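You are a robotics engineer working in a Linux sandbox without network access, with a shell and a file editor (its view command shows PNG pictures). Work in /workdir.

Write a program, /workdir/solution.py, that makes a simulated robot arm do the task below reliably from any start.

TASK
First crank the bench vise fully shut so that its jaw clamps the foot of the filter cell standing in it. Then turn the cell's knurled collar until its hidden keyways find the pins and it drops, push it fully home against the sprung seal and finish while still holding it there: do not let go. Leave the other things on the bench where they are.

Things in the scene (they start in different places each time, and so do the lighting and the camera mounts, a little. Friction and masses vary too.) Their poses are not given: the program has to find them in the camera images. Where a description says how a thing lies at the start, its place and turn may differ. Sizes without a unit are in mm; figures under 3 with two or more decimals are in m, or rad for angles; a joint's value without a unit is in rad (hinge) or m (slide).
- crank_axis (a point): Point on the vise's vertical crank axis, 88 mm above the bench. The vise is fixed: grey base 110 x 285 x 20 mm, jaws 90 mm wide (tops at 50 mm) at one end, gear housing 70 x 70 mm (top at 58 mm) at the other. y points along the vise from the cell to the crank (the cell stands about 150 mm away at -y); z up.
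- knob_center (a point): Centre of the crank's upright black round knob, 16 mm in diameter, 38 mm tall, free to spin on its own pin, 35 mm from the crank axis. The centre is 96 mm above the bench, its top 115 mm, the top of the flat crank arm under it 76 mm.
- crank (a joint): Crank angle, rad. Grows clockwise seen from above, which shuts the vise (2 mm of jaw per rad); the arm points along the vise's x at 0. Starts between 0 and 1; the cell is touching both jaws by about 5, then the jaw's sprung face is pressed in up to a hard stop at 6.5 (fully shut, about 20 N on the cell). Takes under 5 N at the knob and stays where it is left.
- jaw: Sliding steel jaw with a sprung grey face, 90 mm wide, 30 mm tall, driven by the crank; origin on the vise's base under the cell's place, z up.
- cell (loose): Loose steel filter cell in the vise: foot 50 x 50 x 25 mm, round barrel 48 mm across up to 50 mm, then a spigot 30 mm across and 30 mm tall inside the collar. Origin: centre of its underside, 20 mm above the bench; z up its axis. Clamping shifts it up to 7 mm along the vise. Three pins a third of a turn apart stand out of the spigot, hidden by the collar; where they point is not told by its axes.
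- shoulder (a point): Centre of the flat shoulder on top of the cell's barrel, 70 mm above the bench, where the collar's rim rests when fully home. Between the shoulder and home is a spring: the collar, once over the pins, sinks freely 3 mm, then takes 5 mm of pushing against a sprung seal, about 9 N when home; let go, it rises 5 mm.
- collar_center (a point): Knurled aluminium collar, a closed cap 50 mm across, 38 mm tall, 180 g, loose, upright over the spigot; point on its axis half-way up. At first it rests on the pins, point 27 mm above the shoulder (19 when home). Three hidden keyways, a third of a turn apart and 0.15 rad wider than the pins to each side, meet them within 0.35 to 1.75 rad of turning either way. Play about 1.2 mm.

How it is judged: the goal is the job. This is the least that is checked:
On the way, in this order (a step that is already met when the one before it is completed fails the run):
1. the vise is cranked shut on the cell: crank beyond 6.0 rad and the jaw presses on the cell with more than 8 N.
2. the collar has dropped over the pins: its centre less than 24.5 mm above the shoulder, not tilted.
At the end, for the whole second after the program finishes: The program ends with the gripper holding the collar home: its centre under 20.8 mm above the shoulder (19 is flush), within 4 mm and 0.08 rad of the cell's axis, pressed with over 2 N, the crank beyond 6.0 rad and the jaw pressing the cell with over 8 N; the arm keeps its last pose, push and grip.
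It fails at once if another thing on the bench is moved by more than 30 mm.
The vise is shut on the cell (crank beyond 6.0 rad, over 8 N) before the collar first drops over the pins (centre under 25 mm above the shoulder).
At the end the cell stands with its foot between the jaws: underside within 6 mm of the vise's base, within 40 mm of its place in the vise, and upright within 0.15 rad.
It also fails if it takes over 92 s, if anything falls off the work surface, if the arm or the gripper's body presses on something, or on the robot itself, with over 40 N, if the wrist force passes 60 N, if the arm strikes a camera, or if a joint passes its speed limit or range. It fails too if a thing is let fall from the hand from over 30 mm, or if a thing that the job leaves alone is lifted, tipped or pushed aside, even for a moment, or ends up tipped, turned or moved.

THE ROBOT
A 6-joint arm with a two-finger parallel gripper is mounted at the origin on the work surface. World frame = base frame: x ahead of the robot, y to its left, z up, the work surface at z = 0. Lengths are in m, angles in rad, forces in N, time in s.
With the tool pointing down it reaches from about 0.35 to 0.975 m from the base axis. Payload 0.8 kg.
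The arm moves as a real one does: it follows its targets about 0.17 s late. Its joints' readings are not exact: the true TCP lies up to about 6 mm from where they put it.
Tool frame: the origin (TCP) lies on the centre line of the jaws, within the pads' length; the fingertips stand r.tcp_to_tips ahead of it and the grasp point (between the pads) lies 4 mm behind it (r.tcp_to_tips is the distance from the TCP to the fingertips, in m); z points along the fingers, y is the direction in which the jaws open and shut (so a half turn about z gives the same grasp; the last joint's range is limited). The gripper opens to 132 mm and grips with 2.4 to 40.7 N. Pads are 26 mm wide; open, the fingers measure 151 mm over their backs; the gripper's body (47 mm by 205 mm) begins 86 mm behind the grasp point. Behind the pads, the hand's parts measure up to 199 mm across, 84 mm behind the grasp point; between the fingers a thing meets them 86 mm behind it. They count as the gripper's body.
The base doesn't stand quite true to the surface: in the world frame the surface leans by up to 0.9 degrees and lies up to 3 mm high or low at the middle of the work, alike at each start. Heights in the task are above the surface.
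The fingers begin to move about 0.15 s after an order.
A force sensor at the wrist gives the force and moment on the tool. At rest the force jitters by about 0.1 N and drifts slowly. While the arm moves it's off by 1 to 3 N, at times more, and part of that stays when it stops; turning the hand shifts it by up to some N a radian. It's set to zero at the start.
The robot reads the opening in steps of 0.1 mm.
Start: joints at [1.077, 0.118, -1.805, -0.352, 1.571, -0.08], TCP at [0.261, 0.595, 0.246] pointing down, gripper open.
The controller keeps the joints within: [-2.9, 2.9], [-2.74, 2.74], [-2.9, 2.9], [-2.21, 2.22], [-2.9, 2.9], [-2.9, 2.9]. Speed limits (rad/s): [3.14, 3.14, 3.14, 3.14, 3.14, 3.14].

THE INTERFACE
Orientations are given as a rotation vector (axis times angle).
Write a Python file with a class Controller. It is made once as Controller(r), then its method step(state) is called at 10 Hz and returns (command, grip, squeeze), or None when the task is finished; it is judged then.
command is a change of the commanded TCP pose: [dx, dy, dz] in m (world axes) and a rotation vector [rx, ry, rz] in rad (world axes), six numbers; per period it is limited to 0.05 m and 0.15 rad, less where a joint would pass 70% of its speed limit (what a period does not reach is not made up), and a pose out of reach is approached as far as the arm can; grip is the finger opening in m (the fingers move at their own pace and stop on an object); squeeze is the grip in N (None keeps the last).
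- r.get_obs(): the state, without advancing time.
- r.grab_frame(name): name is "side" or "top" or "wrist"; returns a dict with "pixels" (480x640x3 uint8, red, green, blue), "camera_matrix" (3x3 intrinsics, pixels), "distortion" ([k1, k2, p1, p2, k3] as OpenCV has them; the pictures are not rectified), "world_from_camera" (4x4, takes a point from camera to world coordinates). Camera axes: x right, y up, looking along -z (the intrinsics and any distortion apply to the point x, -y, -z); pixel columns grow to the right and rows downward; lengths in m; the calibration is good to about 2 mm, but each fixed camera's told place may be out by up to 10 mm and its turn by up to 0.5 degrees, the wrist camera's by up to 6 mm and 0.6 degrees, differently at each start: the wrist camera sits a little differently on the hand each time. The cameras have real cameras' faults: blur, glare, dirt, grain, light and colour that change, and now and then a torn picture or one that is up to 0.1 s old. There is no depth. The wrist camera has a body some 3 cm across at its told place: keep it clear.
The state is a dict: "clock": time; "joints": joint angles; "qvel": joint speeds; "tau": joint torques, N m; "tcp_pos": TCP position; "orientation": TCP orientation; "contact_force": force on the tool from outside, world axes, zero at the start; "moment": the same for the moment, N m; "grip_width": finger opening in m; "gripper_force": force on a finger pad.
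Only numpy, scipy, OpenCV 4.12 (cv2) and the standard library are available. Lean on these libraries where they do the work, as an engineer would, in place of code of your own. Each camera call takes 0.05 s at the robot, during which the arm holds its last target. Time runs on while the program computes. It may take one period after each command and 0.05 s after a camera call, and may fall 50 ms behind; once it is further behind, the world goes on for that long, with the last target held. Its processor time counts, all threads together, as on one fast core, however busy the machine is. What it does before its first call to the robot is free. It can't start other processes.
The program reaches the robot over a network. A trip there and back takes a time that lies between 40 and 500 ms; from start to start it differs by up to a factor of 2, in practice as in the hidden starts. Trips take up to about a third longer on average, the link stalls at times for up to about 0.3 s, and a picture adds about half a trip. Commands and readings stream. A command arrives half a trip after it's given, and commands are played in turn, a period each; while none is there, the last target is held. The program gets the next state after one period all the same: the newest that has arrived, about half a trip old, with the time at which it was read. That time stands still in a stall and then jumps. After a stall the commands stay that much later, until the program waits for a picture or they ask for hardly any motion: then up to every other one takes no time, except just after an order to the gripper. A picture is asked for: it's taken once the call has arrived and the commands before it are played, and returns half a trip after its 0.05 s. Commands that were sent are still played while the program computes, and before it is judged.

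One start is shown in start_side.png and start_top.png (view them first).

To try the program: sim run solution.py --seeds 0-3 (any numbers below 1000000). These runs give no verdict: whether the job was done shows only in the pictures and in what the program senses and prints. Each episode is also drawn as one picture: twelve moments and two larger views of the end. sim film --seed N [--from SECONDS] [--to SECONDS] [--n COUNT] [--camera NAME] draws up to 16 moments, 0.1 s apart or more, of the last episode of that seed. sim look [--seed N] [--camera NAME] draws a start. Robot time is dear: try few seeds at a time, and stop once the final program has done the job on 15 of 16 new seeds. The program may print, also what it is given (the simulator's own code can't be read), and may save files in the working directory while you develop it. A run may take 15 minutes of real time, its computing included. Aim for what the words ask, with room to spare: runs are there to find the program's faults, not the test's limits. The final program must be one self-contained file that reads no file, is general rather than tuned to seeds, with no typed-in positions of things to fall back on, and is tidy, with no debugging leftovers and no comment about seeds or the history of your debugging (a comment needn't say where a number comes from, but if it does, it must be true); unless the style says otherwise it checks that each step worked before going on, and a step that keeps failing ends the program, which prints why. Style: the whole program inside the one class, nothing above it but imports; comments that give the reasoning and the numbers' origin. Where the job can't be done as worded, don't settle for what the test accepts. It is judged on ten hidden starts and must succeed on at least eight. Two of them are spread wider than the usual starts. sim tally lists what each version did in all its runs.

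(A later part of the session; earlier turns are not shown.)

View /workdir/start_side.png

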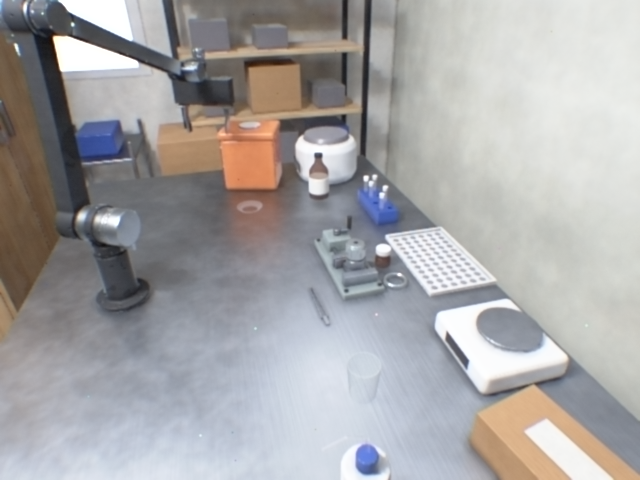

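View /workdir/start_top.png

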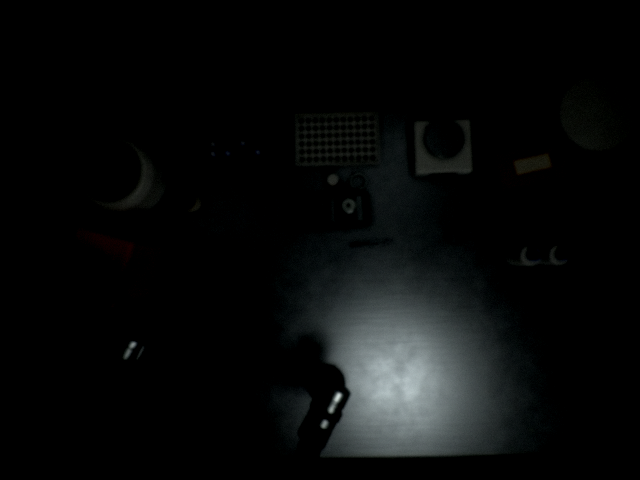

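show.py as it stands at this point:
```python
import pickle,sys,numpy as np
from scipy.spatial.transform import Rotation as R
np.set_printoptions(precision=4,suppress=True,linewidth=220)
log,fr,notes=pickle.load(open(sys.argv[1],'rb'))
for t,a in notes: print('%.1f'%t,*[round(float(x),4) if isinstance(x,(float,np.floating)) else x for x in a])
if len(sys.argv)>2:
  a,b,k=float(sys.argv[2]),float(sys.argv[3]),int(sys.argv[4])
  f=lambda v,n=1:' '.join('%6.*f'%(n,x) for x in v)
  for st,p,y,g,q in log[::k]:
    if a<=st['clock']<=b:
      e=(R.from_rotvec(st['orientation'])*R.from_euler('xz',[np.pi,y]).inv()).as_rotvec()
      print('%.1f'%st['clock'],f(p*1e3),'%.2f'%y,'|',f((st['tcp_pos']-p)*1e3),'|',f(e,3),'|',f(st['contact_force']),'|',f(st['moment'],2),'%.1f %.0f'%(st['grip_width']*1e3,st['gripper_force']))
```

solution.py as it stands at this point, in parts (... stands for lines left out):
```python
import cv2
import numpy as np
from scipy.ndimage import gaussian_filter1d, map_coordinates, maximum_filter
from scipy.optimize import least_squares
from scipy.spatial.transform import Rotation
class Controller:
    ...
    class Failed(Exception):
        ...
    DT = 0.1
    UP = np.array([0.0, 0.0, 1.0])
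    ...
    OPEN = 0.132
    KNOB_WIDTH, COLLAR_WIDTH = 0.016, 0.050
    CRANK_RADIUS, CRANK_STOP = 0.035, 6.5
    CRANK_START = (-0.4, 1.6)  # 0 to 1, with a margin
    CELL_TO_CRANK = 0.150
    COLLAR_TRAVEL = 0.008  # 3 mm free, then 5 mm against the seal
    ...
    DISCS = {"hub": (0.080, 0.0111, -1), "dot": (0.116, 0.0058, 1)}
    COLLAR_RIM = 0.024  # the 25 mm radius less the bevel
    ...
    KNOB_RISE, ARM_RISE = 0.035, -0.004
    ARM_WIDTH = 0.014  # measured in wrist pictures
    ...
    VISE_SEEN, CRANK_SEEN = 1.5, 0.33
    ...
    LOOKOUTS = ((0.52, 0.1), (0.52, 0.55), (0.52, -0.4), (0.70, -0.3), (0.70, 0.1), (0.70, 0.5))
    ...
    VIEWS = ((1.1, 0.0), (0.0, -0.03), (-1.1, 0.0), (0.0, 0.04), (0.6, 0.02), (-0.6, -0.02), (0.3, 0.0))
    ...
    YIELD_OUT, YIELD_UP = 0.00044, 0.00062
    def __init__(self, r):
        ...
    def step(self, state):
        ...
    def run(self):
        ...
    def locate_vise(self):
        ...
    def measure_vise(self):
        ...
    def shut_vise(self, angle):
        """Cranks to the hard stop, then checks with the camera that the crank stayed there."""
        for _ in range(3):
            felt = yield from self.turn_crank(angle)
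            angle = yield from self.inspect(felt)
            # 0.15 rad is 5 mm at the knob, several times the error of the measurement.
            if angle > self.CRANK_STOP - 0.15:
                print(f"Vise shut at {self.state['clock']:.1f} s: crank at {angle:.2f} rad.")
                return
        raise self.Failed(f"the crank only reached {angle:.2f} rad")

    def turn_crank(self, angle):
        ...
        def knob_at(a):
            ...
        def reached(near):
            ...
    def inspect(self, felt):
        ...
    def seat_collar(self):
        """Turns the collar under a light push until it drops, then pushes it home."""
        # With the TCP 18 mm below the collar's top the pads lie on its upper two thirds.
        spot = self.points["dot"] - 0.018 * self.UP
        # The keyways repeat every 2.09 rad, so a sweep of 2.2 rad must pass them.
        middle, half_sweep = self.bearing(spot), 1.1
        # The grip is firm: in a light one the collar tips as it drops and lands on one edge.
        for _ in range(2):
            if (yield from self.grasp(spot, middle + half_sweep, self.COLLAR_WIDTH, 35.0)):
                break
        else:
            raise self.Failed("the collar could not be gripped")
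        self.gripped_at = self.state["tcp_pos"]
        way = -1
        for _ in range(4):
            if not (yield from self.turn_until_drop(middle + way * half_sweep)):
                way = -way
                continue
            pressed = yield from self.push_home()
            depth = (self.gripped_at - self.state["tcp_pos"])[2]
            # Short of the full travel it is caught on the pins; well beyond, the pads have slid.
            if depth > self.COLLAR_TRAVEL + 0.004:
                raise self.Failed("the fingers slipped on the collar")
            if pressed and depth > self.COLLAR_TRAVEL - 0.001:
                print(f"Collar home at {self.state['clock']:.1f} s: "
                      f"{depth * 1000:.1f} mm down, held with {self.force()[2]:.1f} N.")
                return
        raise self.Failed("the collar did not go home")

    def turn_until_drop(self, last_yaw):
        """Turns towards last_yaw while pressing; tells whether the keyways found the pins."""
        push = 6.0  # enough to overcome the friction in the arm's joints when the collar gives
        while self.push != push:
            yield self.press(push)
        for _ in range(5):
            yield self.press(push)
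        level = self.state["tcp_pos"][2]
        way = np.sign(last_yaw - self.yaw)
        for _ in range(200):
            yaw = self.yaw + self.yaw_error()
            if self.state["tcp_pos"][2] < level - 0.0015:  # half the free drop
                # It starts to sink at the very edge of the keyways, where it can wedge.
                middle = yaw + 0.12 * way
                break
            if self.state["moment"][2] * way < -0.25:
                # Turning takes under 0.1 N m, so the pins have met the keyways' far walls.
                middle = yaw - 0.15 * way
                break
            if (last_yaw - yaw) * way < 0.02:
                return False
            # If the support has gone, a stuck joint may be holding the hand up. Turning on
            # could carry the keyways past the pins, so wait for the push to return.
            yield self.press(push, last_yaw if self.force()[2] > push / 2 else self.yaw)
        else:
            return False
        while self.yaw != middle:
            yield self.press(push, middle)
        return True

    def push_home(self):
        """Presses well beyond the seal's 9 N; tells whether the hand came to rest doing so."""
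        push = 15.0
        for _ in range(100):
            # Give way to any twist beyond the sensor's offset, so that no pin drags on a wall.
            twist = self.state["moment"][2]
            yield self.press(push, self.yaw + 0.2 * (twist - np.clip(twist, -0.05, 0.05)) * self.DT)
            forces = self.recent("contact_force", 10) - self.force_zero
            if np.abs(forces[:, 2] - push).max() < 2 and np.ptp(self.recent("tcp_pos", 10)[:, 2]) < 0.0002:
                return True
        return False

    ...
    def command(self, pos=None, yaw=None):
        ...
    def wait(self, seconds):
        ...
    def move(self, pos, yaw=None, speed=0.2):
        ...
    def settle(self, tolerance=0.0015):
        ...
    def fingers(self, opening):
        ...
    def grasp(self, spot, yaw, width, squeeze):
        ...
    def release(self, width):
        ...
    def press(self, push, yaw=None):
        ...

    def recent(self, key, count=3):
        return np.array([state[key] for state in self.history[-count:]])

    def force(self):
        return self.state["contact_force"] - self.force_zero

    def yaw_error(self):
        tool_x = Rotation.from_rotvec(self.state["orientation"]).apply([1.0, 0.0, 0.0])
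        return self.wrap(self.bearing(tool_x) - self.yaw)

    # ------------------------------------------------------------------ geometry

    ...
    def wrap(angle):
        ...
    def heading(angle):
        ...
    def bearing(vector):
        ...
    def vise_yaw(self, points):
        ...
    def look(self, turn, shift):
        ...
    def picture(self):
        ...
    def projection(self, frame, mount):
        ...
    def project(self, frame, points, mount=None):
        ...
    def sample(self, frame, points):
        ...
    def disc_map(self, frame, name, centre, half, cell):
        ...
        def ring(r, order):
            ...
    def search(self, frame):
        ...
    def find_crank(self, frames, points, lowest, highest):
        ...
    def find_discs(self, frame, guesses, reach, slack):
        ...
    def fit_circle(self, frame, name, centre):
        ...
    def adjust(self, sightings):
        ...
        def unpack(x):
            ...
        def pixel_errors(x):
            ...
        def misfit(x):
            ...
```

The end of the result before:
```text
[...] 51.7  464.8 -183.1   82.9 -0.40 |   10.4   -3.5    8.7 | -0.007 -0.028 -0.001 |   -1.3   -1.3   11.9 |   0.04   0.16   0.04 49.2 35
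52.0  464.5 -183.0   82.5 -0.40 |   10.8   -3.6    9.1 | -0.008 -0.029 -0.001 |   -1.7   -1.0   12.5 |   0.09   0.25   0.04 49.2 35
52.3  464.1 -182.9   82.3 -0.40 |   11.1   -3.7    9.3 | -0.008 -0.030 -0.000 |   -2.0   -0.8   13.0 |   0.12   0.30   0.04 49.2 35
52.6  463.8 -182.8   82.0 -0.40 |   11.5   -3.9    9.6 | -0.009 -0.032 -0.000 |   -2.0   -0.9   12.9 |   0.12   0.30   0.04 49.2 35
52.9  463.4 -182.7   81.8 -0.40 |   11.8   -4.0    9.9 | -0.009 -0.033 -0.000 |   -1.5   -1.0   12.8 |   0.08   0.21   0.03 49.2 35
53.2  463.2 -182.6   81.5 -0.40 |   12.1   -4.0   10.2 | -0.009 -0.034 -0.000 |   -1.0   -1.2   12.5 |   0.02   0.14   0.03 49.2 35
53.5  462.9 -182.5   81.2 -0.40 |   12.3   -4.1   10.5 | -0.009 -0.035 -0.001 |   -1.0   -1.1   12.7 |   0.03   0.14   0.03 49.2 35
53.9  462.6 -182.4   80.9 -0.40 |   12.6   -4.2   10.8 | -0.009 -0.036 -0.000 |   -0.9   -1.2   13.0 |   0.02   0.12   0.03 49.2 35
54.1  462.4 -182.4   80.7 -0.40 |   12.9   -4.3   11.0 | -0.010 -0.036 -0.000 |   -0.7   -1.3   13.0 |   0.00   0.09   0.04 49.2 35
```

```bash
cd /workdir; python3 - <<'E'
s=open('solution.py').read()
def rep(a,b):
    global s
    assert s.count(a)==1,a
    s=s.replace(a,b)
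def between(a,b,new):
    global s
    i=s.index(a);j=s.index(b,i);s=s[:i]+new+s[j:]
between("        # The grip is firm:","    def turn_until_drop",'''        firm = 35.0  # in a light grip the collar tips as it drops, and lands on one edge
        for _ in range(2):
            if (yield from self.grasp(spot, middle + half_sweep, self.COLLAR_WIDTH, firm)):
                break
        else:
            raise self.Failed("the collar could not be gripped")
        self.gripped_at = self.state["tcp_pos"]

        way = -1
        for _ in range(4):
            if (yield from self.turn_until_drop(middle + way * half_sweep)):
                pressed = yield from self.push_home()
                if self.depth() > self.COLLAR_TRAVEL / 2:
                    break
            else:
                way = -way
        else:
            raise self.Failed("the collar did not drop over the pins")

        # The hand's readings under load make the travel uncertain by some tenths of a mm.
        enough = self.COLLAR_TRAVEL - 0.001
        if not pressed or self.depth() < enough:
            # A collar that has tipped in the pads rights itself on the shoulder if they ease.
            for squeeze in (12.0, firm):
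                self.squeeze = squeeze
                yield from self.wait(1.0)
            pressed = yield from self.push_home()
        if self.depth() > self.COLLAR_TRAVEL + 0.004:
            raise self.Failed("the fingers slipped down the collar")
        if not pressed or self.depth() < enough:
            raise self.Failed(f"the collar stuck {self.depth() * 1000:.1f} mm down")
        print(f"Collar home at {self.state['clock']:.1f} s: "
              f"{self.depth() * 1000:.1f} mm down, held with {self.force()[2]:.1f} N.")

''')
between('''            forces = self.recent("contact_force", 10)''','''                return True
        return False

    # ---''','''            least = self.recent("contact_force", 8)[:, 2].min() - self.force_zero[2]
            if self.push == push and least > 12 and np.ptp(self.recent("tcp_pos", 8)[:, 2]) < 0.0002:
''')
rep('''    def yaw_error(self):''','''    def depth(self):
        return (self.gripped_at - self.state["tcp_pos"])[2]

    def yaw_error(self):''')
open('solution.py','w').write(s)
E
cat > diag.txt <<'E'
_B2=Controller
class Controller(_B2):
    def turn_until_drop(s,a):
        s.squeeze=8.
        b=yield from super().turn_until_drop(a); s.squeeze=35.; return b
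    def push_home(s):
        b=yield from super().push_home(); s.picture(); s.note('depth',s.depth()); return b
E
cat solution.py harness.txt diag.txt > dev2.py; sim run dev2.py --seeds 9 | tee out.txt; f=$(grep -o '/workdir/d/run.*pkl' out.txt); python3 show.py $f 49 80 3 | tail -32; python3 - $f <<'E'
import pickle,sys,cv2,numpy as np
log,fr,notes=pickle.load(open(sys.argv[1],'rb'))
ims=[cv2.resize(f['pixels'][170:400,200:420,::-1],None,fx=4,fy=4,interpolation=cv2.INTER_CUBIC) for f,t in fr[-3:-1]]
cv2.imwrite('m0.png',np.hstack(ims[:2]))
E
```

View /workdir/m0.png

```text
seed 9: ran (56.42 s, 0.16 s of it while the program computed)
  peaks (forces smoothed over 0.04 s; joint_speed as a share of its limit): {'wrist_N': 15.69, 'joint_speed': 0.45}
  printed:
    Vise shut at 34.0 s: crank at 6.52 rad.
    Gave up at 54.8 s: the collar stuck 6.7 mm down.
    /workdir/d/run_1799216314796.pkl
seed 9 drawn, picture: /workdir/pics/film_24_9.png
1 run
11.3 discs {'hub': array([-0.1,  0.1]), 'dot': array([-0.2,  0.1])}
11.3 adj 8 8 [-0.0011  0.0001  0.0004 -0.0045  0.0018  0.0032] [ 0.4826 -0.0328  0.0792  0.4741 -0.1803  0.1168]
11.3 angle 0.75 0.5786
14.8 grasp True 0.0157 [0.0004 0.0003 0.0005] [-0.1258  0.1831  0.1085]
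32.6 crank 0.75 6.54
34.0 discs {'dot': array([-0.1, -2.3])}
34.0 angle 6.52 0.5854
38.0 grasp True 0.0492 [ 0.0003 -0.      0.0005] [ 0.1982 -0.0272 -0.0749]
46.1 drop True -1.0716
50.4 home True [-8.1746  2.8563 13.8254] [ 0.6519  1.6493 -0.023 ]
50.4 depth 0.0059
54.8 home True [-5.8117  1.9174 14.5347] [0.5011 1.1074 0.013 ]
54.8 depth 0.0067
49.0  465.9 -184.5   85.7 -0.35 |    8.1   -0.6    8.0 | -0.005 -0.009 -0.005 |   -9.9    2.5   10.7 |   0.74   1.94  -0.04 49.2 35
49.4  465.1 -184.4   85.1 -0.35 |    9.0   -0.8    8.5 | -0.006 -0.012 -0.004 |  -10.0    2.7   11.7 |   0.76   1.90  -0.03 49.2 35
49.6  464.3 -184.3   84.6 -0.35 |    9.9   -1.0    8.9 | -0.007 -0.014 -0.004 |   -9.2    2.4   11.2 |   0.69   1.73  -0.02 49.2 35
49.9  463.5 -184.1   84.3 -0.35 |   10.7   -1.1    9.2 | -0.007 -0.016 -0.004 |   -8.9    2.4   12.2 |   0.67   1.70  -0.02 49.2 35
50.2  462.7 -184.0   84.0 -0.35 |   11.5   -1.2    9.4 | -0.008 -0.017 -0.003 |   -8.8    2.3   13.0 |   0.64   1.65  -0.02 49.2 35
50.7  462.5 -184.0   83.9 -0.35 |   11.8   -1.1    8.9 | -0.007 -0.021  0.005 |   -1.4   -1.5    4.5 |  -0.09   0.07   0.03 49.5 12
51.0  462.5 -184.0   83.9 -0.35 |   11.7   -1.1    9.0 | -0.003 -0.025  0.003 |   -0.3   -1.5    5.6 |  -0.09  -0.09   0.02 49.5 12
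51.3  462.5 -184.0   83.9 -0.35 |   11.7   -1.1    8.9 | -0.002 -0.025  0.003 |   -0.5   -1.5    5.6 |  -0.09  -0.10   0.03 49.5 12
51.6  462.5 -184.0   83.9 -0.35 |   11.7   -1.1    8.9 | -0.002 -0.025  0.002 |   -0.4   -1.4    5.6 |  -0.09  -0.09   0.04 49.5 12
51.9  462.5 -184.0   83.9 -0.35 |   11.7   -1.2    9.0 | -0.002 -0.025  0.002 |   -0.7   -1.2    6.0 |  -0.06  -0.02   0.02 49.2 35
52.2  462.5 -184.0   83.9 -0.35 |   11.7   -1.2    9.0 | -0.002 -0.025  0.002 |   -0.8   -1.3    6.1 |  -0.07  -0.04   0.02 49.2 35
52.5  462.5 -184.0   83.9 -0.35 |   11.7   -1.2    9.0 | -0.002 -0.025  0.002 |   -0.7   -1.3    6.1 |  -0.06  -0.03   0.02 49.2 35
52.8  462.4 -184.2   83.0 -0.35 |   11.8   -0.9    9.9 | -0.002 -0.025  0.002 |   -0.7   -1.3    6.0 |  -0.06  -0.04   0.02 49.2 35
53.1  462.4 -184.5   82.1 -0.35 |   11.9   -0.7   10.8 | -0.003 -0.026  0.003 |   -1.5   -0.9    6.2 |   0.01   0.11   0.04 49.2 35
53.4  462.2 -184.6   81.2 -0.35 |   12.0   -0.6   11.6 | -0.003 -0.028  0.003 |   -2.2   -0.5    7.2 |   0.09   0.26   0.03 49.2 35
53.7  462.0 -184.8   80.3 -0.35 |   12.3   -0.4   12.5 | -0.003 -0.029  0.003 |   -3.0   -0.3    8.0 |   0.17   0.42   0.03 49.2 35
54.0  461.6 -184.9   79.7 -0.35 |   12.8   -0.4   13.0 | -0.008 -0.028 -0.001 |   -5.1    0.4   11.3 |   0.36   0.88   0.01 49.2 35
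54.3  461.1 -184.9   79.4 -0.35 |   13.3   -0.4   13.3 | -0.008 -0.029 -0.001 |   -6.2    1.2   13.0 |   0.49   1.09   0.02 49.2 35
54.6  460.5 -184.8   79.2 -0.35 |   13.9   -0.4   13.4 | -0.009 -0.030 -0.000 |   -6.3    1.3   13.8 |   0.49   1.10   0.01 49.2 35
```

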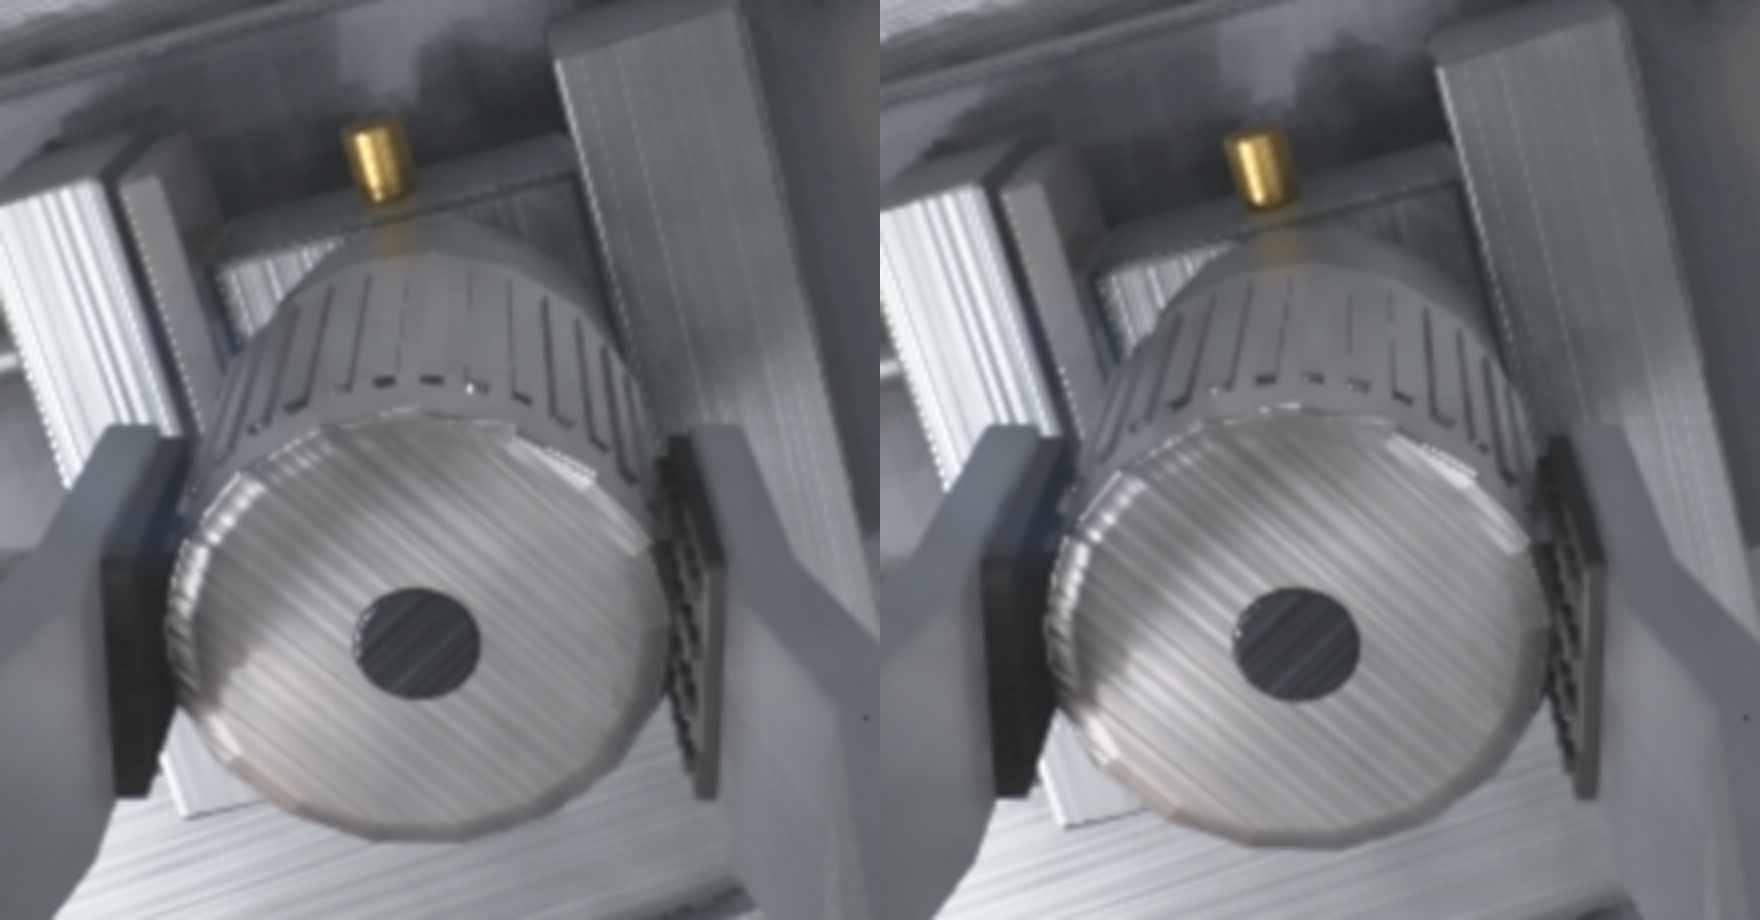

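```bash
cd /workdir; python3 - <<'E'
s=open('solution.py').read()
def rep(a,b):
    global s
    assert s.count(a)==1,a
    s=s.replace(a,b)
rep('''        if not pressed or self.depth() < enough:
            # A collar that has tipped in the pads rights itself on the shoulder if they ease.
''','''        for _ in range(3):
            if pressed and self.depth() >= enough:
                break
            # A collar that has tipped in the pads rights itself, bit by bit, when they ease.
''')
open('solution.py','w').write(s)
E
cat solution.py harness.txt diag.txt > dev2.py; sim run dev2.py --seeds 9 | tee out.txt; python3 show.py $(grep -o '/workdir/d/run.*pkl' out.txt) | grep depth; cat solution.py
```

```text
seed 9: ran (59.97 s, 0.16 s of it while the program computed)
  peaks (forces smoothed over 0.04 s; joint_speed as a share of its limit): {'wrist_N': 15.69, 'joint_speed': 0.45}
  printed:
    Vise shut at 34.0 s: crank at 6.52 rad.
    Collar home at 58.4 s: 7.5 mm down, held with 14.4 N.
    /workdir/d/run_1799216417935.pkl
seed 9 drawn, picture: /workdir/pics/film_25_9.png
1 run
50.4 depth 0.0059
54.8 depth 0.0067
58.4 depth 0.0075
import cv2
import numpy as np
from scipy.ndimage import gaussian_filter1d, map_coordinates, maximum_filter
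from scipy.optimize import least_squares
from scipy.spatial.transform import Rotation


class Controller:
    """Cranks the vise shut, turns the collar until it drops, and holds it home.

    The job is written as generators that yield one command per period. The hand always
    points down, so its target is a position and a yaw. Only the wrist camera is used:
    the fixed ones show the knob a few pixels wide and can be blinded by glare.
    Units are m, rad, N and s.
    """

    class Failed(Exception):
        """A step did not work; the text says why."""

    DT = 0.1
    UP = np.array([0.0, 0.0, 1.0])

    # From the task description.
    OPEN = 0.132
    KNOB_WIDTH, COLLAR_WIDTH = 0.016, 0.050
    CRANK_RADIUS, CRANK_STOP = 0.035, 6.5
    CRANK_START = (-0.4, 1.6)  # 0 to 1, with a margin
    CELL_TO_CRANK = 0.150
    COLLAR_TRAVEL = 0.008  # 3 mm free, then 5 mm against the seal

    # The vise is known by two level discs: the bright top of the crank's hub and the dark
    # dot in the middle of the collar. Each has a height, a radius and a sign (+1: darker
    # than its surroundings). The dot's height follows from the task description; the other
    # figures were measured in wrist pictures.
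    DISCS = {"hub": (0.080, 0.0111, -1), "dot": (0.116, 0.0058, 1)}
    COLLAR_RIM = 0.024  # the 25 mm radius less the bevel
    # Tops of the knob and of the crank arm (stated: 115 and 76 mm) relative to the hub's.
    KNOB_RISE, ARM_RISE = 0.035, -0.004
    ARM_WIDTH = 0.014  # measured in wrist pictures
    # Least scores to believe. In sample pictures the vise scored over 2 and other things
    # under 1.5; the crank about 0.6 at its true angle and under 0.3 at others.
    VISE_SEEN, CRANK_SEEN = 1.5, 0.33

    # Places for the hand (reach, bearing) from which the camera covers the bench in front of
    # the robot, middle first. The views overlap widely, since the fingers hide part of each.
    LOOKOUTS = ((0.52, 0.1), (0.52, 0.55), (0.52, -0.4), (0.70, -0.3), (0.70, 0.1), (0.70, 0.5))
    # Close views: (turn of the hand, shift towards the crank). Turning the hand reveals how
    # the camera sits on it, shifting gives depth. The last three are spares.
    VIEWS = ((1.1, 0.0), (0.0, -0.03), (-1.1, 0.0), (0.0, 0.04), (0.6, 0.02), (-0.6, -0.02), (0.3, 0.0))

    # The arm is soft. Measured by pressing on the collar: for each newton of upward force
    # the hand yields about 0.44 mm away from the base and 0.62 mm upwards.
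    YIELD_OUT, YIELD_UP = 0.00044, 0.00062

    def __init__(self, r):
        self.r = r
        # Commands are changes of the target, so the target is tracked here. It begins at
        # the stated start pose (yaw = joint 1 - joint 6); the first readings sag below it.
        self.pos = np.array([0.261, 0.595, 0.246])
        self.yaw = 1.077 + 0.08
        self.grip, self.squeeze = self.OPEN, 10.0
        self.history = []  # the states received, without the repeats of a stalled link
        self.points = {}  # centres of the discs, as the arm's own readings place them
        self.mount = np.zeros(6)  # correction to the told camera pose: shift, turn
        self.force_zero = np.zeros(3)
        self.push = 0.0  # the force set for pressing on the collar
        self.gripped_at = None  # where the hand took hold of the collar
        self.job = self.run()

    def step(self, state):
        self.state = state
        if not self.history or state["clock"] > self.history[-1]["clock"]:
            self.history.append(state)
        try:
            # Above anything the job needs, and below the 60 N allowed.
            if np.linalg.norm(state["contact_force"]) > 45:
                raise self.Failed("the force on the hand is too high")
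            return next(self.job, None)
        except self.Failed as why:
            print(f"Gave up at {state['clock']:.1f} s: {why}.")
            return None

    def run(self):
        angle = yield from self.locate_vise()
        yield from self.shut_vise(angle)
        yield from self.seat_collar()

    # ------------------------------------------------------------------ the job

    def locate_vise(self):
        """Finds the vise from high up and measures it from close by; returns the crank angle."""
        for reach, bearing in self.LOOKOUTS:
            yield from self.move(reach * self.heading(bearing) + 0.42 * self.UP, bearing, speed=0.3)
            yield from self.settle(0.005)
            self.mount = np.zeros(6)
            self.points = self.search(self.picture())
            if self.points:
                angle = yield from self.measure_vise()
                if angle is not None:
                    return angle
        raise self.Failed("the vise was not found")

    def measure_vise(self):
        """Takes close views until three agree on each disc; returns the crank angle or None."""
        frames, sightings = [], []
        for view in self.VIEWS:
            frame = yield from self.look(*view)
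            frames.append(frame)
            seen = self.find_discs(frame, self.points, reach=0.015, slack=0.004)
            sightings += [(frame, name, self.project(frame, centre)) for name, centre in seen.items()]
            agreeing = self.adjust(sightings)
            fewest = min(agreeing.count(name) for name in self.DISCS)
            if len(frames) >= 3 and fewest == 0:  # the search was fooled
                return None
            # Once the spare views are used up, two sightings will do: they fix a point.
            if len(frames) >= 4 and fewest >= (3 if len(frames) < len(self.VIEWS) else 2):
                angle, score = self.find_crank(frames, self.points, *self.CRANK_START)
                if score > self.CRANK_SEEN:
                    return angle
        return None

    def shut_vise(self, angle):
        """Cranks to the hard stop, then checks with the camera that the crank stayed there."""
        for _ in range(3):
            felt = yield from self.turn_crank(angle)
            angle = yield from self.inspect(felt)
            # 0.15 rad is 5 mm at the knob, several times the error of the measurement.
            if angle > self.CRANK_STOP - 0.15:
                print(f"Vise shut at {self.state['clock']:.1f} s: crank at {angle:.2f} rad.")
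                return
        raise self.Failed(f"the crank only reached {angle:.2f} rad")

    def turn_crank(self, angle):
        """Leads the knob round from the given crank angle; returns the angle reached."""
        # The knob spins on its pin, so the hand need not turn. With the TCP 16 mm below
        # the knob's top the pads lie on it fully and the tips clear the hub by 11 mm.
        centre = self.points["hub"] + (self.KNOB_RISE - 0.016) * self.UP
        zero = self.vise_yaw(self.points)

        def knob_at(a):
            return centre + self.CRANK_RADIUS * self.heading(zero - a)

        def reached(near):
            arm = self.state["tcp_pos"] - centre
            return near + self.wrap(zero - np.arctan2(arm[1], arm[0]) - near)

        if not (yield from self.grasp(knob_at(angle), self.bearing(centre), self.KNOB_WIDTH, 15.0)):
            return angle
        # Under load the soft arm trails its target, so the target has to pass the stop. It does
        # so by stages, until the hand has arrived there or meets twice the crank's 5 N.
        for lead in (0.1, 0.25, 0.4, 0.55, 0.7):
            while angle < self.CRANK_STOP + lead and np.linalg.norm(self.force()) < 25:
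                angle += 0.5 * self.DT  # 0.5 rad/s
                yield self.command(knob_at(angle))
            yield from self.wait(1.0)
            resistance = self.force() @ self.heading(zero - reached(angle) + np.pi / 2)
            if reached(angle) > self.CRANK_STOP - 0.02 or resistance > 10:
                break
        angle = reached(angle)
        # Take the strain off first, or the hand would spring aside as it opens.
        yield from self.move(knob_at(angle))
        yield from self.wait(0.5)
        yield from self.release(self.KNOB_WIDTH)
        return angle

    def inspect(self, felt):
        """Finds the collar again, as clamping shifts it, and the crank near the angle felt."""
        # Half-way along the 7 mm that the cell can be pushed away from the crank.
        guess = self.points["dot"] - 0.0035 * self.heading(self.vise_yaw(self.points) + np.pi / 2)
        frames, dot = [], None
        for view in self.VIEWS[1:5]:
            frames.append((yield from self.look(*view)))
            if dot is None:
                dot = self.find_discs(frames[-1], {"dot": guess}, reach=0.007, slack=0.002).get("dot")
            if dot is not None:
                self.points["dot"] = dot
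                angle, score = self.find_crank(frames, self.points, felt - 0.7, felt + 0.7)
                if score > self.CRANK_SEEN:
                    return angle
        raise self.Failed("the crank and the collar were not seen again after cranking")

    def seat_collar(self):
        """Turns the collar under a light push until it drops, then pushes it home."""
        # With the TCP 18 mm below the collar's top the pads lie on its upper two thirds.
        spot = self.points["dot"] - 0.018 * self.UP
        # The keyways repeat every 2.09 rad, so a sweep of 2.2 rad must pass them.
        middle, half_sweep = self.bearing(spot), 1.1
        firm = 35.0  # in a light grip the collar tips as it drops, and lands on one edge
        for _ in range(2):
            if (yield from self.grasp(spot, middle + half_sweep, self.COLLAR_WIDTH, firm)):
                break
        else:
            raise self.Failed("the collar could not be gripped")
        self.gripped_at = self.state["tcp_pos"]

        way = -1
        for _ in range(4):
            if (yield from self.turn_until_drop(middle + way * half_sweep)):
                pressed = yield from self.push_home()
                if self.depth() > self.COLLAR_TRAVEL / 2:
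                    break
            else:
                way = -way
        else:
            raise self.Failed("the collar did not drop over the pins")

        # The hand's readings under load make the travel uncertain by some tenths of a mm.
        enough = self.COLLAR_TRAVEL - 0.001
        for _ in range(3):
            if pressed and self.depth() >= enough:
                break
            # A collar that has tipped in the pads rights itself, bit by bit, when they ease.
            for squeeze in (12.0, firm):
                self.squeeze = squeeze
                yield from self.wait(1.0)
            pressed = yield from self.push_home()
        if self.depth() > self.COLLAR_TRAVEL + 0.004:
            raise self.Failed("the fingers slipped down the collar")
        if not pressed or self.depth() < enough:
            raise self.Failed(f"the collar stuck {self.depth() * 1000:.1f} mm down")
        print(f"Collar home at {self.state['clock']:.1f} s: "
              f"{self.depth() * 1000:.1f} mm down, held with {self.force()[2]:.1f} N.")

    def turn_until_drop(self, last_yaw):
        """Turns towards last_yaw while pressing; tells whether the keyways found the pins."""
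        push = 6.0  # enough to overcome the friction in the arm's joints when the collar gives
        while self.push != push:
            yield self.press(push)
        for _ in range(5):
            yield self.press(push)
        level = self.state["tcp_pos"][2]
        way = np.sign(last_yaw - self.yaw)
        for _ in range(200):
            yaw = self.yaw + self.yaw_error()
            if self.state["tcp_pos"][2] < level - 0.0015:  # half the free drop
                # It starts to sink at the very edge of the keyways, where it can wedge.
                middle = yaw + 0.12 * way
                break
            if self.state["moment"][2] * way < -0.25:
                # Turning takes under 0.1 N m, so the pins have met the keyways' far walls.
                middle = yaw - 0.15 * way
                break
            if (last_yaw - yaw) * way < 0.02:
                return False
            # If the support has gone, a stuck joint may be holding the hand up. Turning on
            # could carry the keyways past the pins, so wait for the push to return.
            yield self.press(push, last_yaw if self.force()[2] > push / 2 else self.yaw)
        else:
            return False
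        while self.yaw != middle:
            yield self.press(push, middle)
        return True

    def push_home(self):
        """Presses well beyond the seal's 9 N; tells whether the hand came to rest doing so."""
        push = 15.0
        for _ in range(100):
            # Give way to any twist beyond the sensor's offset, so that no pin drags on a wall.
            twist = self.state["moment"][2]
            yield self.press(push, self.yaw + 0.2 * (twist - np.clip(twist, -0.05, 0.05)) * self.DT)
            least = self.recent("contact_force", 8)[:, 2].min() - self.force_zero[2]
            if self.push == push and least > 12 and np.ptp(self.recent("tcp_pos", 8)[:, 2]) < 0.0002:
                return True
        return False

    # ------------------------------------------------------------------ arm and gripper

    def command(self, pos=None, yaw=None):
        pos = self.pos if pos is None else pos
        yaw = self.yaw if yaw is None else yaw
        change = np.r_[pos - self.pos, 0.0, 0.0, yaw - self.yaw]
        self.pos, self.yaw = pos, yaw
        return change, self.grip, self.squeeze

    def wait(self, seconds):
        for _ in range(round(seconds / self.DT)):
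            yield self.command()

    def move(self, pos, yaw=None, speed=0.2):
        """A straight move with a smooth start and stop, well within the joints' speed limits."""
        pos0, yaw0 = self.pos, self.yaw
        yaw = yaw0 if yaw is None else yaw
        duration = max(np.linalg.norm(pos - pos0) / speed, abs(yaw - yaw0) / 0.9, 0.4)
        for u in np.linspace(0, 1, int(duration / self.DT) + 2)[1:]:
            u = u * u * (3 - 2 * u)
            yield self.command(pos0 + u * (pos - pos0), yaw0 + u * (yaw - yaw0))

    def settle(self, tolerance=0.0015):
        """Waits until the arm, which creeps the last millimetres, rests at its target."""
        for _ in range(35):
            yield self.command()
            error = np.abs(self.recent("tcp_pos") - self.pos).max()
            if error < tolerance and abs(self.yaw_error()) < 0.02 and np.abs(self.state["qvel"]).max() < 0.02:
                return
        if error > 0.006:
            raise self.Failed(f"the arm stopped {error * 1000:.0f} mm from its target")

    def fingers(self, opening):
        """Orders an opening and waits until the fingers have moved and stopped."""
        self.grip = opening
        before = self.state["grip_width"]
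        for _ in range(30):
            yield self.command()
            widths = self.recent("grip_width")
            if np.ptp(widths) < 0.0003 and abs(widths[-1] - before) > 0.002:
                return

    def grasp(self, spot, yaw, width, squeeze):
        """Grips an upright cylinder from above; backs off and returns False on a miss."""
        self.grip, self.squeeze = width + 0.032, squeeze
        yield from self.move(spot + 0.045 * self.UP, yaw)  # tips about 20 mm over its top
        yield from self.settle(0.003)
        yield from self.move(spot, speed=0.05)
        yield from self.settle(0.001)
        # The sensor's offset changes with every move, so it is taken at rest, just before contact.
        self.force_zero = self.recent("contact_force").mean(axis=0)
        yield from self.fingers(0.0)
        if abs(self.state["grip_width"] - width) < 0.003:
            return True
        yield from self.release(width)
        return False

    def release(self, width):
        yield from self.fingers(width + 0.032)
        yield from self.move(self.pos + 0.06 * self.UP, speed=0.1)

    def press(self, push, yaw=None):
        """One period of force control: press down on the collar, staying on its axis.

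        The set force ramps at 3 N/s and the arm's known yield is fed forward: a target that
        only went down would shove the cell outwards with three quarters of the force. The
        feedback is slow, since the force is read about half a second after the command.
        The hand turns towards yaw at 0.2 rad/s, at which a keyway takes 1.5 s to pass a pin.
        """
        last = self.push
        self.push = np.clip(push, last - 3 * self.DT, last + 3 * self.DT)
        give = self.YIELD_OUT * self.heading(self.bearing(self.pos)) + self.YIELD_UP * self.UP
        excess = self.force() - self.push * self.UP
        drift = (self.state["tcp_pos"] - self.gripped_at) * [1, 1, 0]
        speed = excess * [0.0003, 0.0003, 0.0005] - 0.7 * drift
        feedback = np.clip(speed, -0.003, 0.003) * self.DT
        if self.state is not self.history[-1]:  # a stalled link repeats its last reading
            feedback = 0.0
        if yaw is not None:
            yaw = np.clip(yaw, self.yaw - 0.2 * self.DT, self.yaw + 0.2 * self.DT)
        return self.command(self.pos - give * (self.push - last) + feedback, yaw)

    def recent(self, key, count=3):
        return np.array([state[key] for state in self.history[-count:]])

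    def force(self):
        return self.state["contact_force"] - self.force_zero

    def depth(self):
        return (self.gripped_at - self.state["tcp_pos"])[2]

    def yaw_error(self):
        tool_x = Rotation.from_rotvec(self.state["orientation"]).apply([1.0, 0.0, 0.0])
        return self.wrap(self.bearing(tool_x) - self.yaw)

    # ------------------------------------------------------------------ geometry

    @staticmethod
    def wrap(angle):
        return (angle + np.pi) % (2 * np.pi) - np.pi

    @staticmethod
    def heading(angle):
        return np.array([np.cos(angle), np.sin(angle), 0.0])

    @staticmethod
    def bearing(vector):
        return np.arctan2(vector[1], vector[0])

    def vise_yaw(self, points):
        """Direction of the vise's x axis; its y axis runs from the cell to the crank."""
        return self.bearing(points["hub"] - points["dot"]) - np.pi / 2

    # ------------------------------------------------------------------ vision

    def look(self, turn, shift):
        """Takes a close view with the crank and the collar clear of the open fingers."""
        middle = (self.points["hub"] + self.points["dot"]) / 2
        yaw = self.bearing(middle) + turn
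        along = self.heading(self.vise_yaw(self.points) + np.pi / 2)
        spot = middle + shift * along - 0.03 * self.heading(yaw)
        self.grip = self.OPEN
        yield from self.move(np.r_[spot[:2], 0.19], yaw)
        yield from self.settle(0.002)
        return self.picture()

    def picture(self):
        """A rectified wrist picture in log brightness, so that edges count alike in any light."""
        frame = dict(self.r.grab_frame("wrist"))
        grey = np.log(frame["pixels"].mean(axis=2, dtype=np.float32) + 8)
        grey = cv2.undistort(grey, frame["camera_matrix"], frame["distortion"])
        frame["grey"] = cv2.GaussianBlur(grey, (0, 0), 0.6)
        return frame

    def projection(self, frame, mount):
        """The 3x4 matrix from world points to pixels, with the camera's mount corrected."""
        correction = np.eye(4)
        correction[:3, :3] = Rotation.from_rotvec(mount[3:]).as_matrix()
        correction[:3, 3] = mount[:3]
        camera_from_world = np.linalg.inv(frame["world_from_camera"] @ correction)
        return frame["camera_matrix"] @ np.diag([1, -1, -1]) @ camera_from_world[:3]

    def project(self, frame, points, mount=None):
        matrix = self.projection(frame, self.mount if mount is None else mount)
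        pixels = cv2.perspectiveTransform(points.reshape(-1, 1, 3), matrix)
        return pixels.reshape(points.shape[:-1] + (2,))

    def sample(self, frame, points):
        uv = self.project(frame, points)
        return map_coordinates(frame["grey"], [uv[..., 1], uv[..., 0]], order=1, mode="nearest")

    def disc_map(self, frame, name, centre, half, cell):
        """Scores, up to 1, each cell of a level square about centre as the middle of the disc.

        The picture is warped onto that square, where the disc is a circle of known size.
        The score is how well the edges on that circle point along its radii.
        Returns the cells' offsets from centre and their scores.
        """
        _, radius, sign = self.DISCS[name]
        n = round(half / cell)
        offsets = np.dstack([*np.mgrid[-n:n + 1, -n:n + 1] * cell, np.zeros((2 * n + 1,) * 2)])
        world_from_cell = np.c_[[0, cell, 0, 0], [cell, 0, 0, 0], np.r_[centre + offsets[0, 0], 1]]
        plan = cv2.warpPerspective(frame["grey"], self.projection(frame, self.mount) @ world_from_cell,
                                   offsets.shape[:2], flags=cv2.INTER_LINEAR | cv2.WARP_INVERSE_MAP,
                                   borderMode=cv2.BORDER_REPLICATE)
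        slope, direction = cv2.cartToPolar(cv2.Sobel(plan, cv2.CV_32F, 0, 1), cv2.Sobel(plan, cv2.CV_32F, 1, 0))
        # Saturating at about 2 % of brightness per mm keeps glints from outvoting faint edges.
        # (The Sobel kernel has a gain of 8.)
        weight = slope / (slope + 8 * 20 * cell)

        def ring(r, order):
            """Order 1 heeds which side of the edge is the brighter, order 2 does not."""
            size = int(r / cell) + 3
            x, y = np.mgrid[-size:size + 1, -size:size + 1]
            band = np.exp(-0.5 * ((np.hypot(x, y) - r / cell) / 0.8) ** 2)
            return sum(cv2.filter2D(weight * wave(order * direction), -1,
                                    band / band.sum() * wave(order * np.arctan2(y, x)))
                       for wave in (np.cos, np.sin))

        score = (sign * ring(radius, 1) + ring(radius, 2)) / 2
        if name == "dot":  # the collar's rim tells it from screw heads and holes
            score = (2 * score + ring(self.COLLAR_RIM, 2)) / 3
        return offsets, score

    def search(self, frame):
        """The hub and the dot that best make a vise in the whole picture, or None."""
        pose = frame["world_from_camera"]
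        peaks = {}
        for name, (height, _, _) in self.DISCS.items():
            centre = pose[:3, 3] - pose[:3, 2] * (pose[2, 3] - height) / pose[2, 2]
            offsets, score = self.disc_map(frame, name, centre, 0.30, 0.001)
            is_peak = score == maximum_filter(score, 7)
            best = np.argsort(-score[is_peak])[:12]
            peaks[name] = list(zip(centre + offsets[is_peak][best], score[is_peak][best]))
        best_score, best_points = self.VISE_SEEN, None
        for dot, dot_score in peaks["dot"]:
            for hub, hub_score in peaks["hub"]:
                if abs(np.linalg.norm((hub - dot)[:2]) - self.CELL_TO_CRANK) < 0.015:
                    points = {"hub": hub, "dot": dot}
                    score = hub_score + dot_score + self.find_crank([frame], points, *self.CRANK_START)[1]
                    if score > best_score:
                        best_score, best_points = score, points
        return best_points

    def find_crank(self, frames, points, lowest, highest):
        """The crank angle whose outline best lies along edges in the pictures, and its score.

        The black knob alone can vanish against the housing, so the outline has two parts
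        of equal weight: the rim of the knob's top and the sides of the bright arm.
        """
        rim = [self.heading(a) for a in np.linspace(0, 2 * np.pi, 24, endpoint=False)]
        outline = [[self.CRANK_RADIUS, 0, self.KNOB_RISE] + 0.0076 * ray for ray in rim]  # inside the bevel
        normals = list(rim)
        for side in (-1, 1):
            # From just outside the hub to just short of the knob.
            outline += [[x, side * self.ARM_WIDTH / 2, self.ARM_RISE] for x in np.linspace(0.012, 0.027, 12)]
            normals += [[0, side, 0]] * 12
        across = 0.0005 * np.array(normals)
        along = np.cross(self.UP, across)
        probes = np.array(outline) + np.array([across, -across, along, -along])
        angles = np.arange(lowest, highest, 0.01)
        turns = Rotation.from_rotvec(np.outer(self.vise_yaw(points) - angles, self.UP)).as_matrix()
        probes = points["hub"] + np.einsum("aij,pnj->pani", turns, probes)
        score = np.zeros(len(angles))
        for frame in frames:
            grey = self.sample(frame, probes)
            step_across, step_along = (grey[0] - grey[1]) ** 2, (grey[2] - grey[3]) ** 2
            agreement = (step_across - step_along) / (step_across + step_along + 0.04 ** 2)
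            score += agreement.mean(axis=1) / len(frames)
        score = gaussian_filter1d(score, 2)
        return angles[score.argmax()], score.max()

    def find_discs(self, frame, guesses, reach, slack):
        """Centres of the discs that show clearly near their guessed places.

        They may be off together by reach, and each on its own by slack. Moving them as one
        lets a clear disc lead the way to a faint one.
        """
        cell = 0.0006
        scores = {}
        for name, guess in guesses.items():
            offsets, scores[name] = self.disc_map(frame, name, guess, reach + slack + self.COLLAR_RIM, cell)
        together = sum(maximum_filter(score, 2 * round(slack / 2 / cell) + 1) for score in scores.values())
        in_reach = np.linalg.norm(offsets, axis=2) <= reach
        shift = offsets[in_reach & (together == together[in_reach].max())].mean(axis=0)
        near = np.linalg.norm(offsets - shift, axis=2) <= slack
        found = {}
        for name, score in scores.items():
            if score[near].max() > 0.25:
                centre = self.fit_circle(frame, name, guesses[name] + offsets[near][score[near].argmax()])
                if centre is not None:
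                    found[name] = centre
        return found

    def fit_circle(self, frame, name, centre):
        """Refines a disc's centre on its edge; None unless most of the edge lies on a circle."""
        _, radius, sign = self.DISCS[name]
        rays = np.array([self.heading(a) for a in np.linspace(0, 2 * np.pi, 48, endpoint=False)])
        radii = radius + np.linspace(-0.0015, 0.0015, 31)
        for _ in range(2):
            profiles = self.sample(frame, centre + rays[:, None] * radii[:, None])
            edge_mm = 1000 * radii[(sign * np.gradient(profiles, axis=1)).argmax(axis=1)]
            fit = least_squares(lambda x: edge_mm - rays[:, :2] @ x[:2] - x[2], [0, 0, 1000 * radius],
                                loss="cauchy", f_scale=0.3)
            centre = centre + np.r_[fit.x[:2], 0] / 1000
        round_enough = np.mean(np.abs(fit.fun) < 0.5) > 0.6 and abs(fit.x[2] - 1000 * radius) < 1
        return centre if round_enough else None

    def adjust(self, sightings):
        """Fits the discs' centres and the camera's mount to all sightings together.

        Returns the names of the sightings that agree with the result within 2 pixels.
        """
        guess = np.r_[self.mount, np.ravel([self.points[name] for name in self.DISCS])]

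        def unpack(x):
            return x[:6], dict(zip(self.DISCS, x[6:].reshape(-1, 3)))

        def pixel_errors(x):
            mount, points = unpack(x)
            return [self.project(frame, points[name], mount) - uv for frame, name, uv in sightings]

        def misfit(x):
            # Each term is divided by its expected spread. Those of the mount, the bench's
            # height and its lean are about two thirds of the stated bounds.
            mount, points = unpack(x)
            rise = {name: points[name][2] - self.DISCS[name][0] for name in points}
            return np.r_[np.ravel(pixel_errors(x)) / 0.5, mount[:3] / 0.004, mount[3:] / 0.007,
                         rise["hub"] / 0.006, (rise["dot"] - rise["hub"]) / 0.002,
                         (x - guess)[6:] / 0.05]  # holds a disc that has not been seen yet

        # The second fit, started from the first, all but ignores stray sightings.
        x = guess
        for loss in ("soft_l1", "cauchy"):
            x = least_squares(misfit, x, loss=loss, f_scale=2.0, x_scale=0.001, max_nfev=30).x
        self.mount, self.points = unpack(x)
        return [name for (_, name, _), error in zip(sightings, pixel_errors(x)) if np.linalg.norm(error) < 2]
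```

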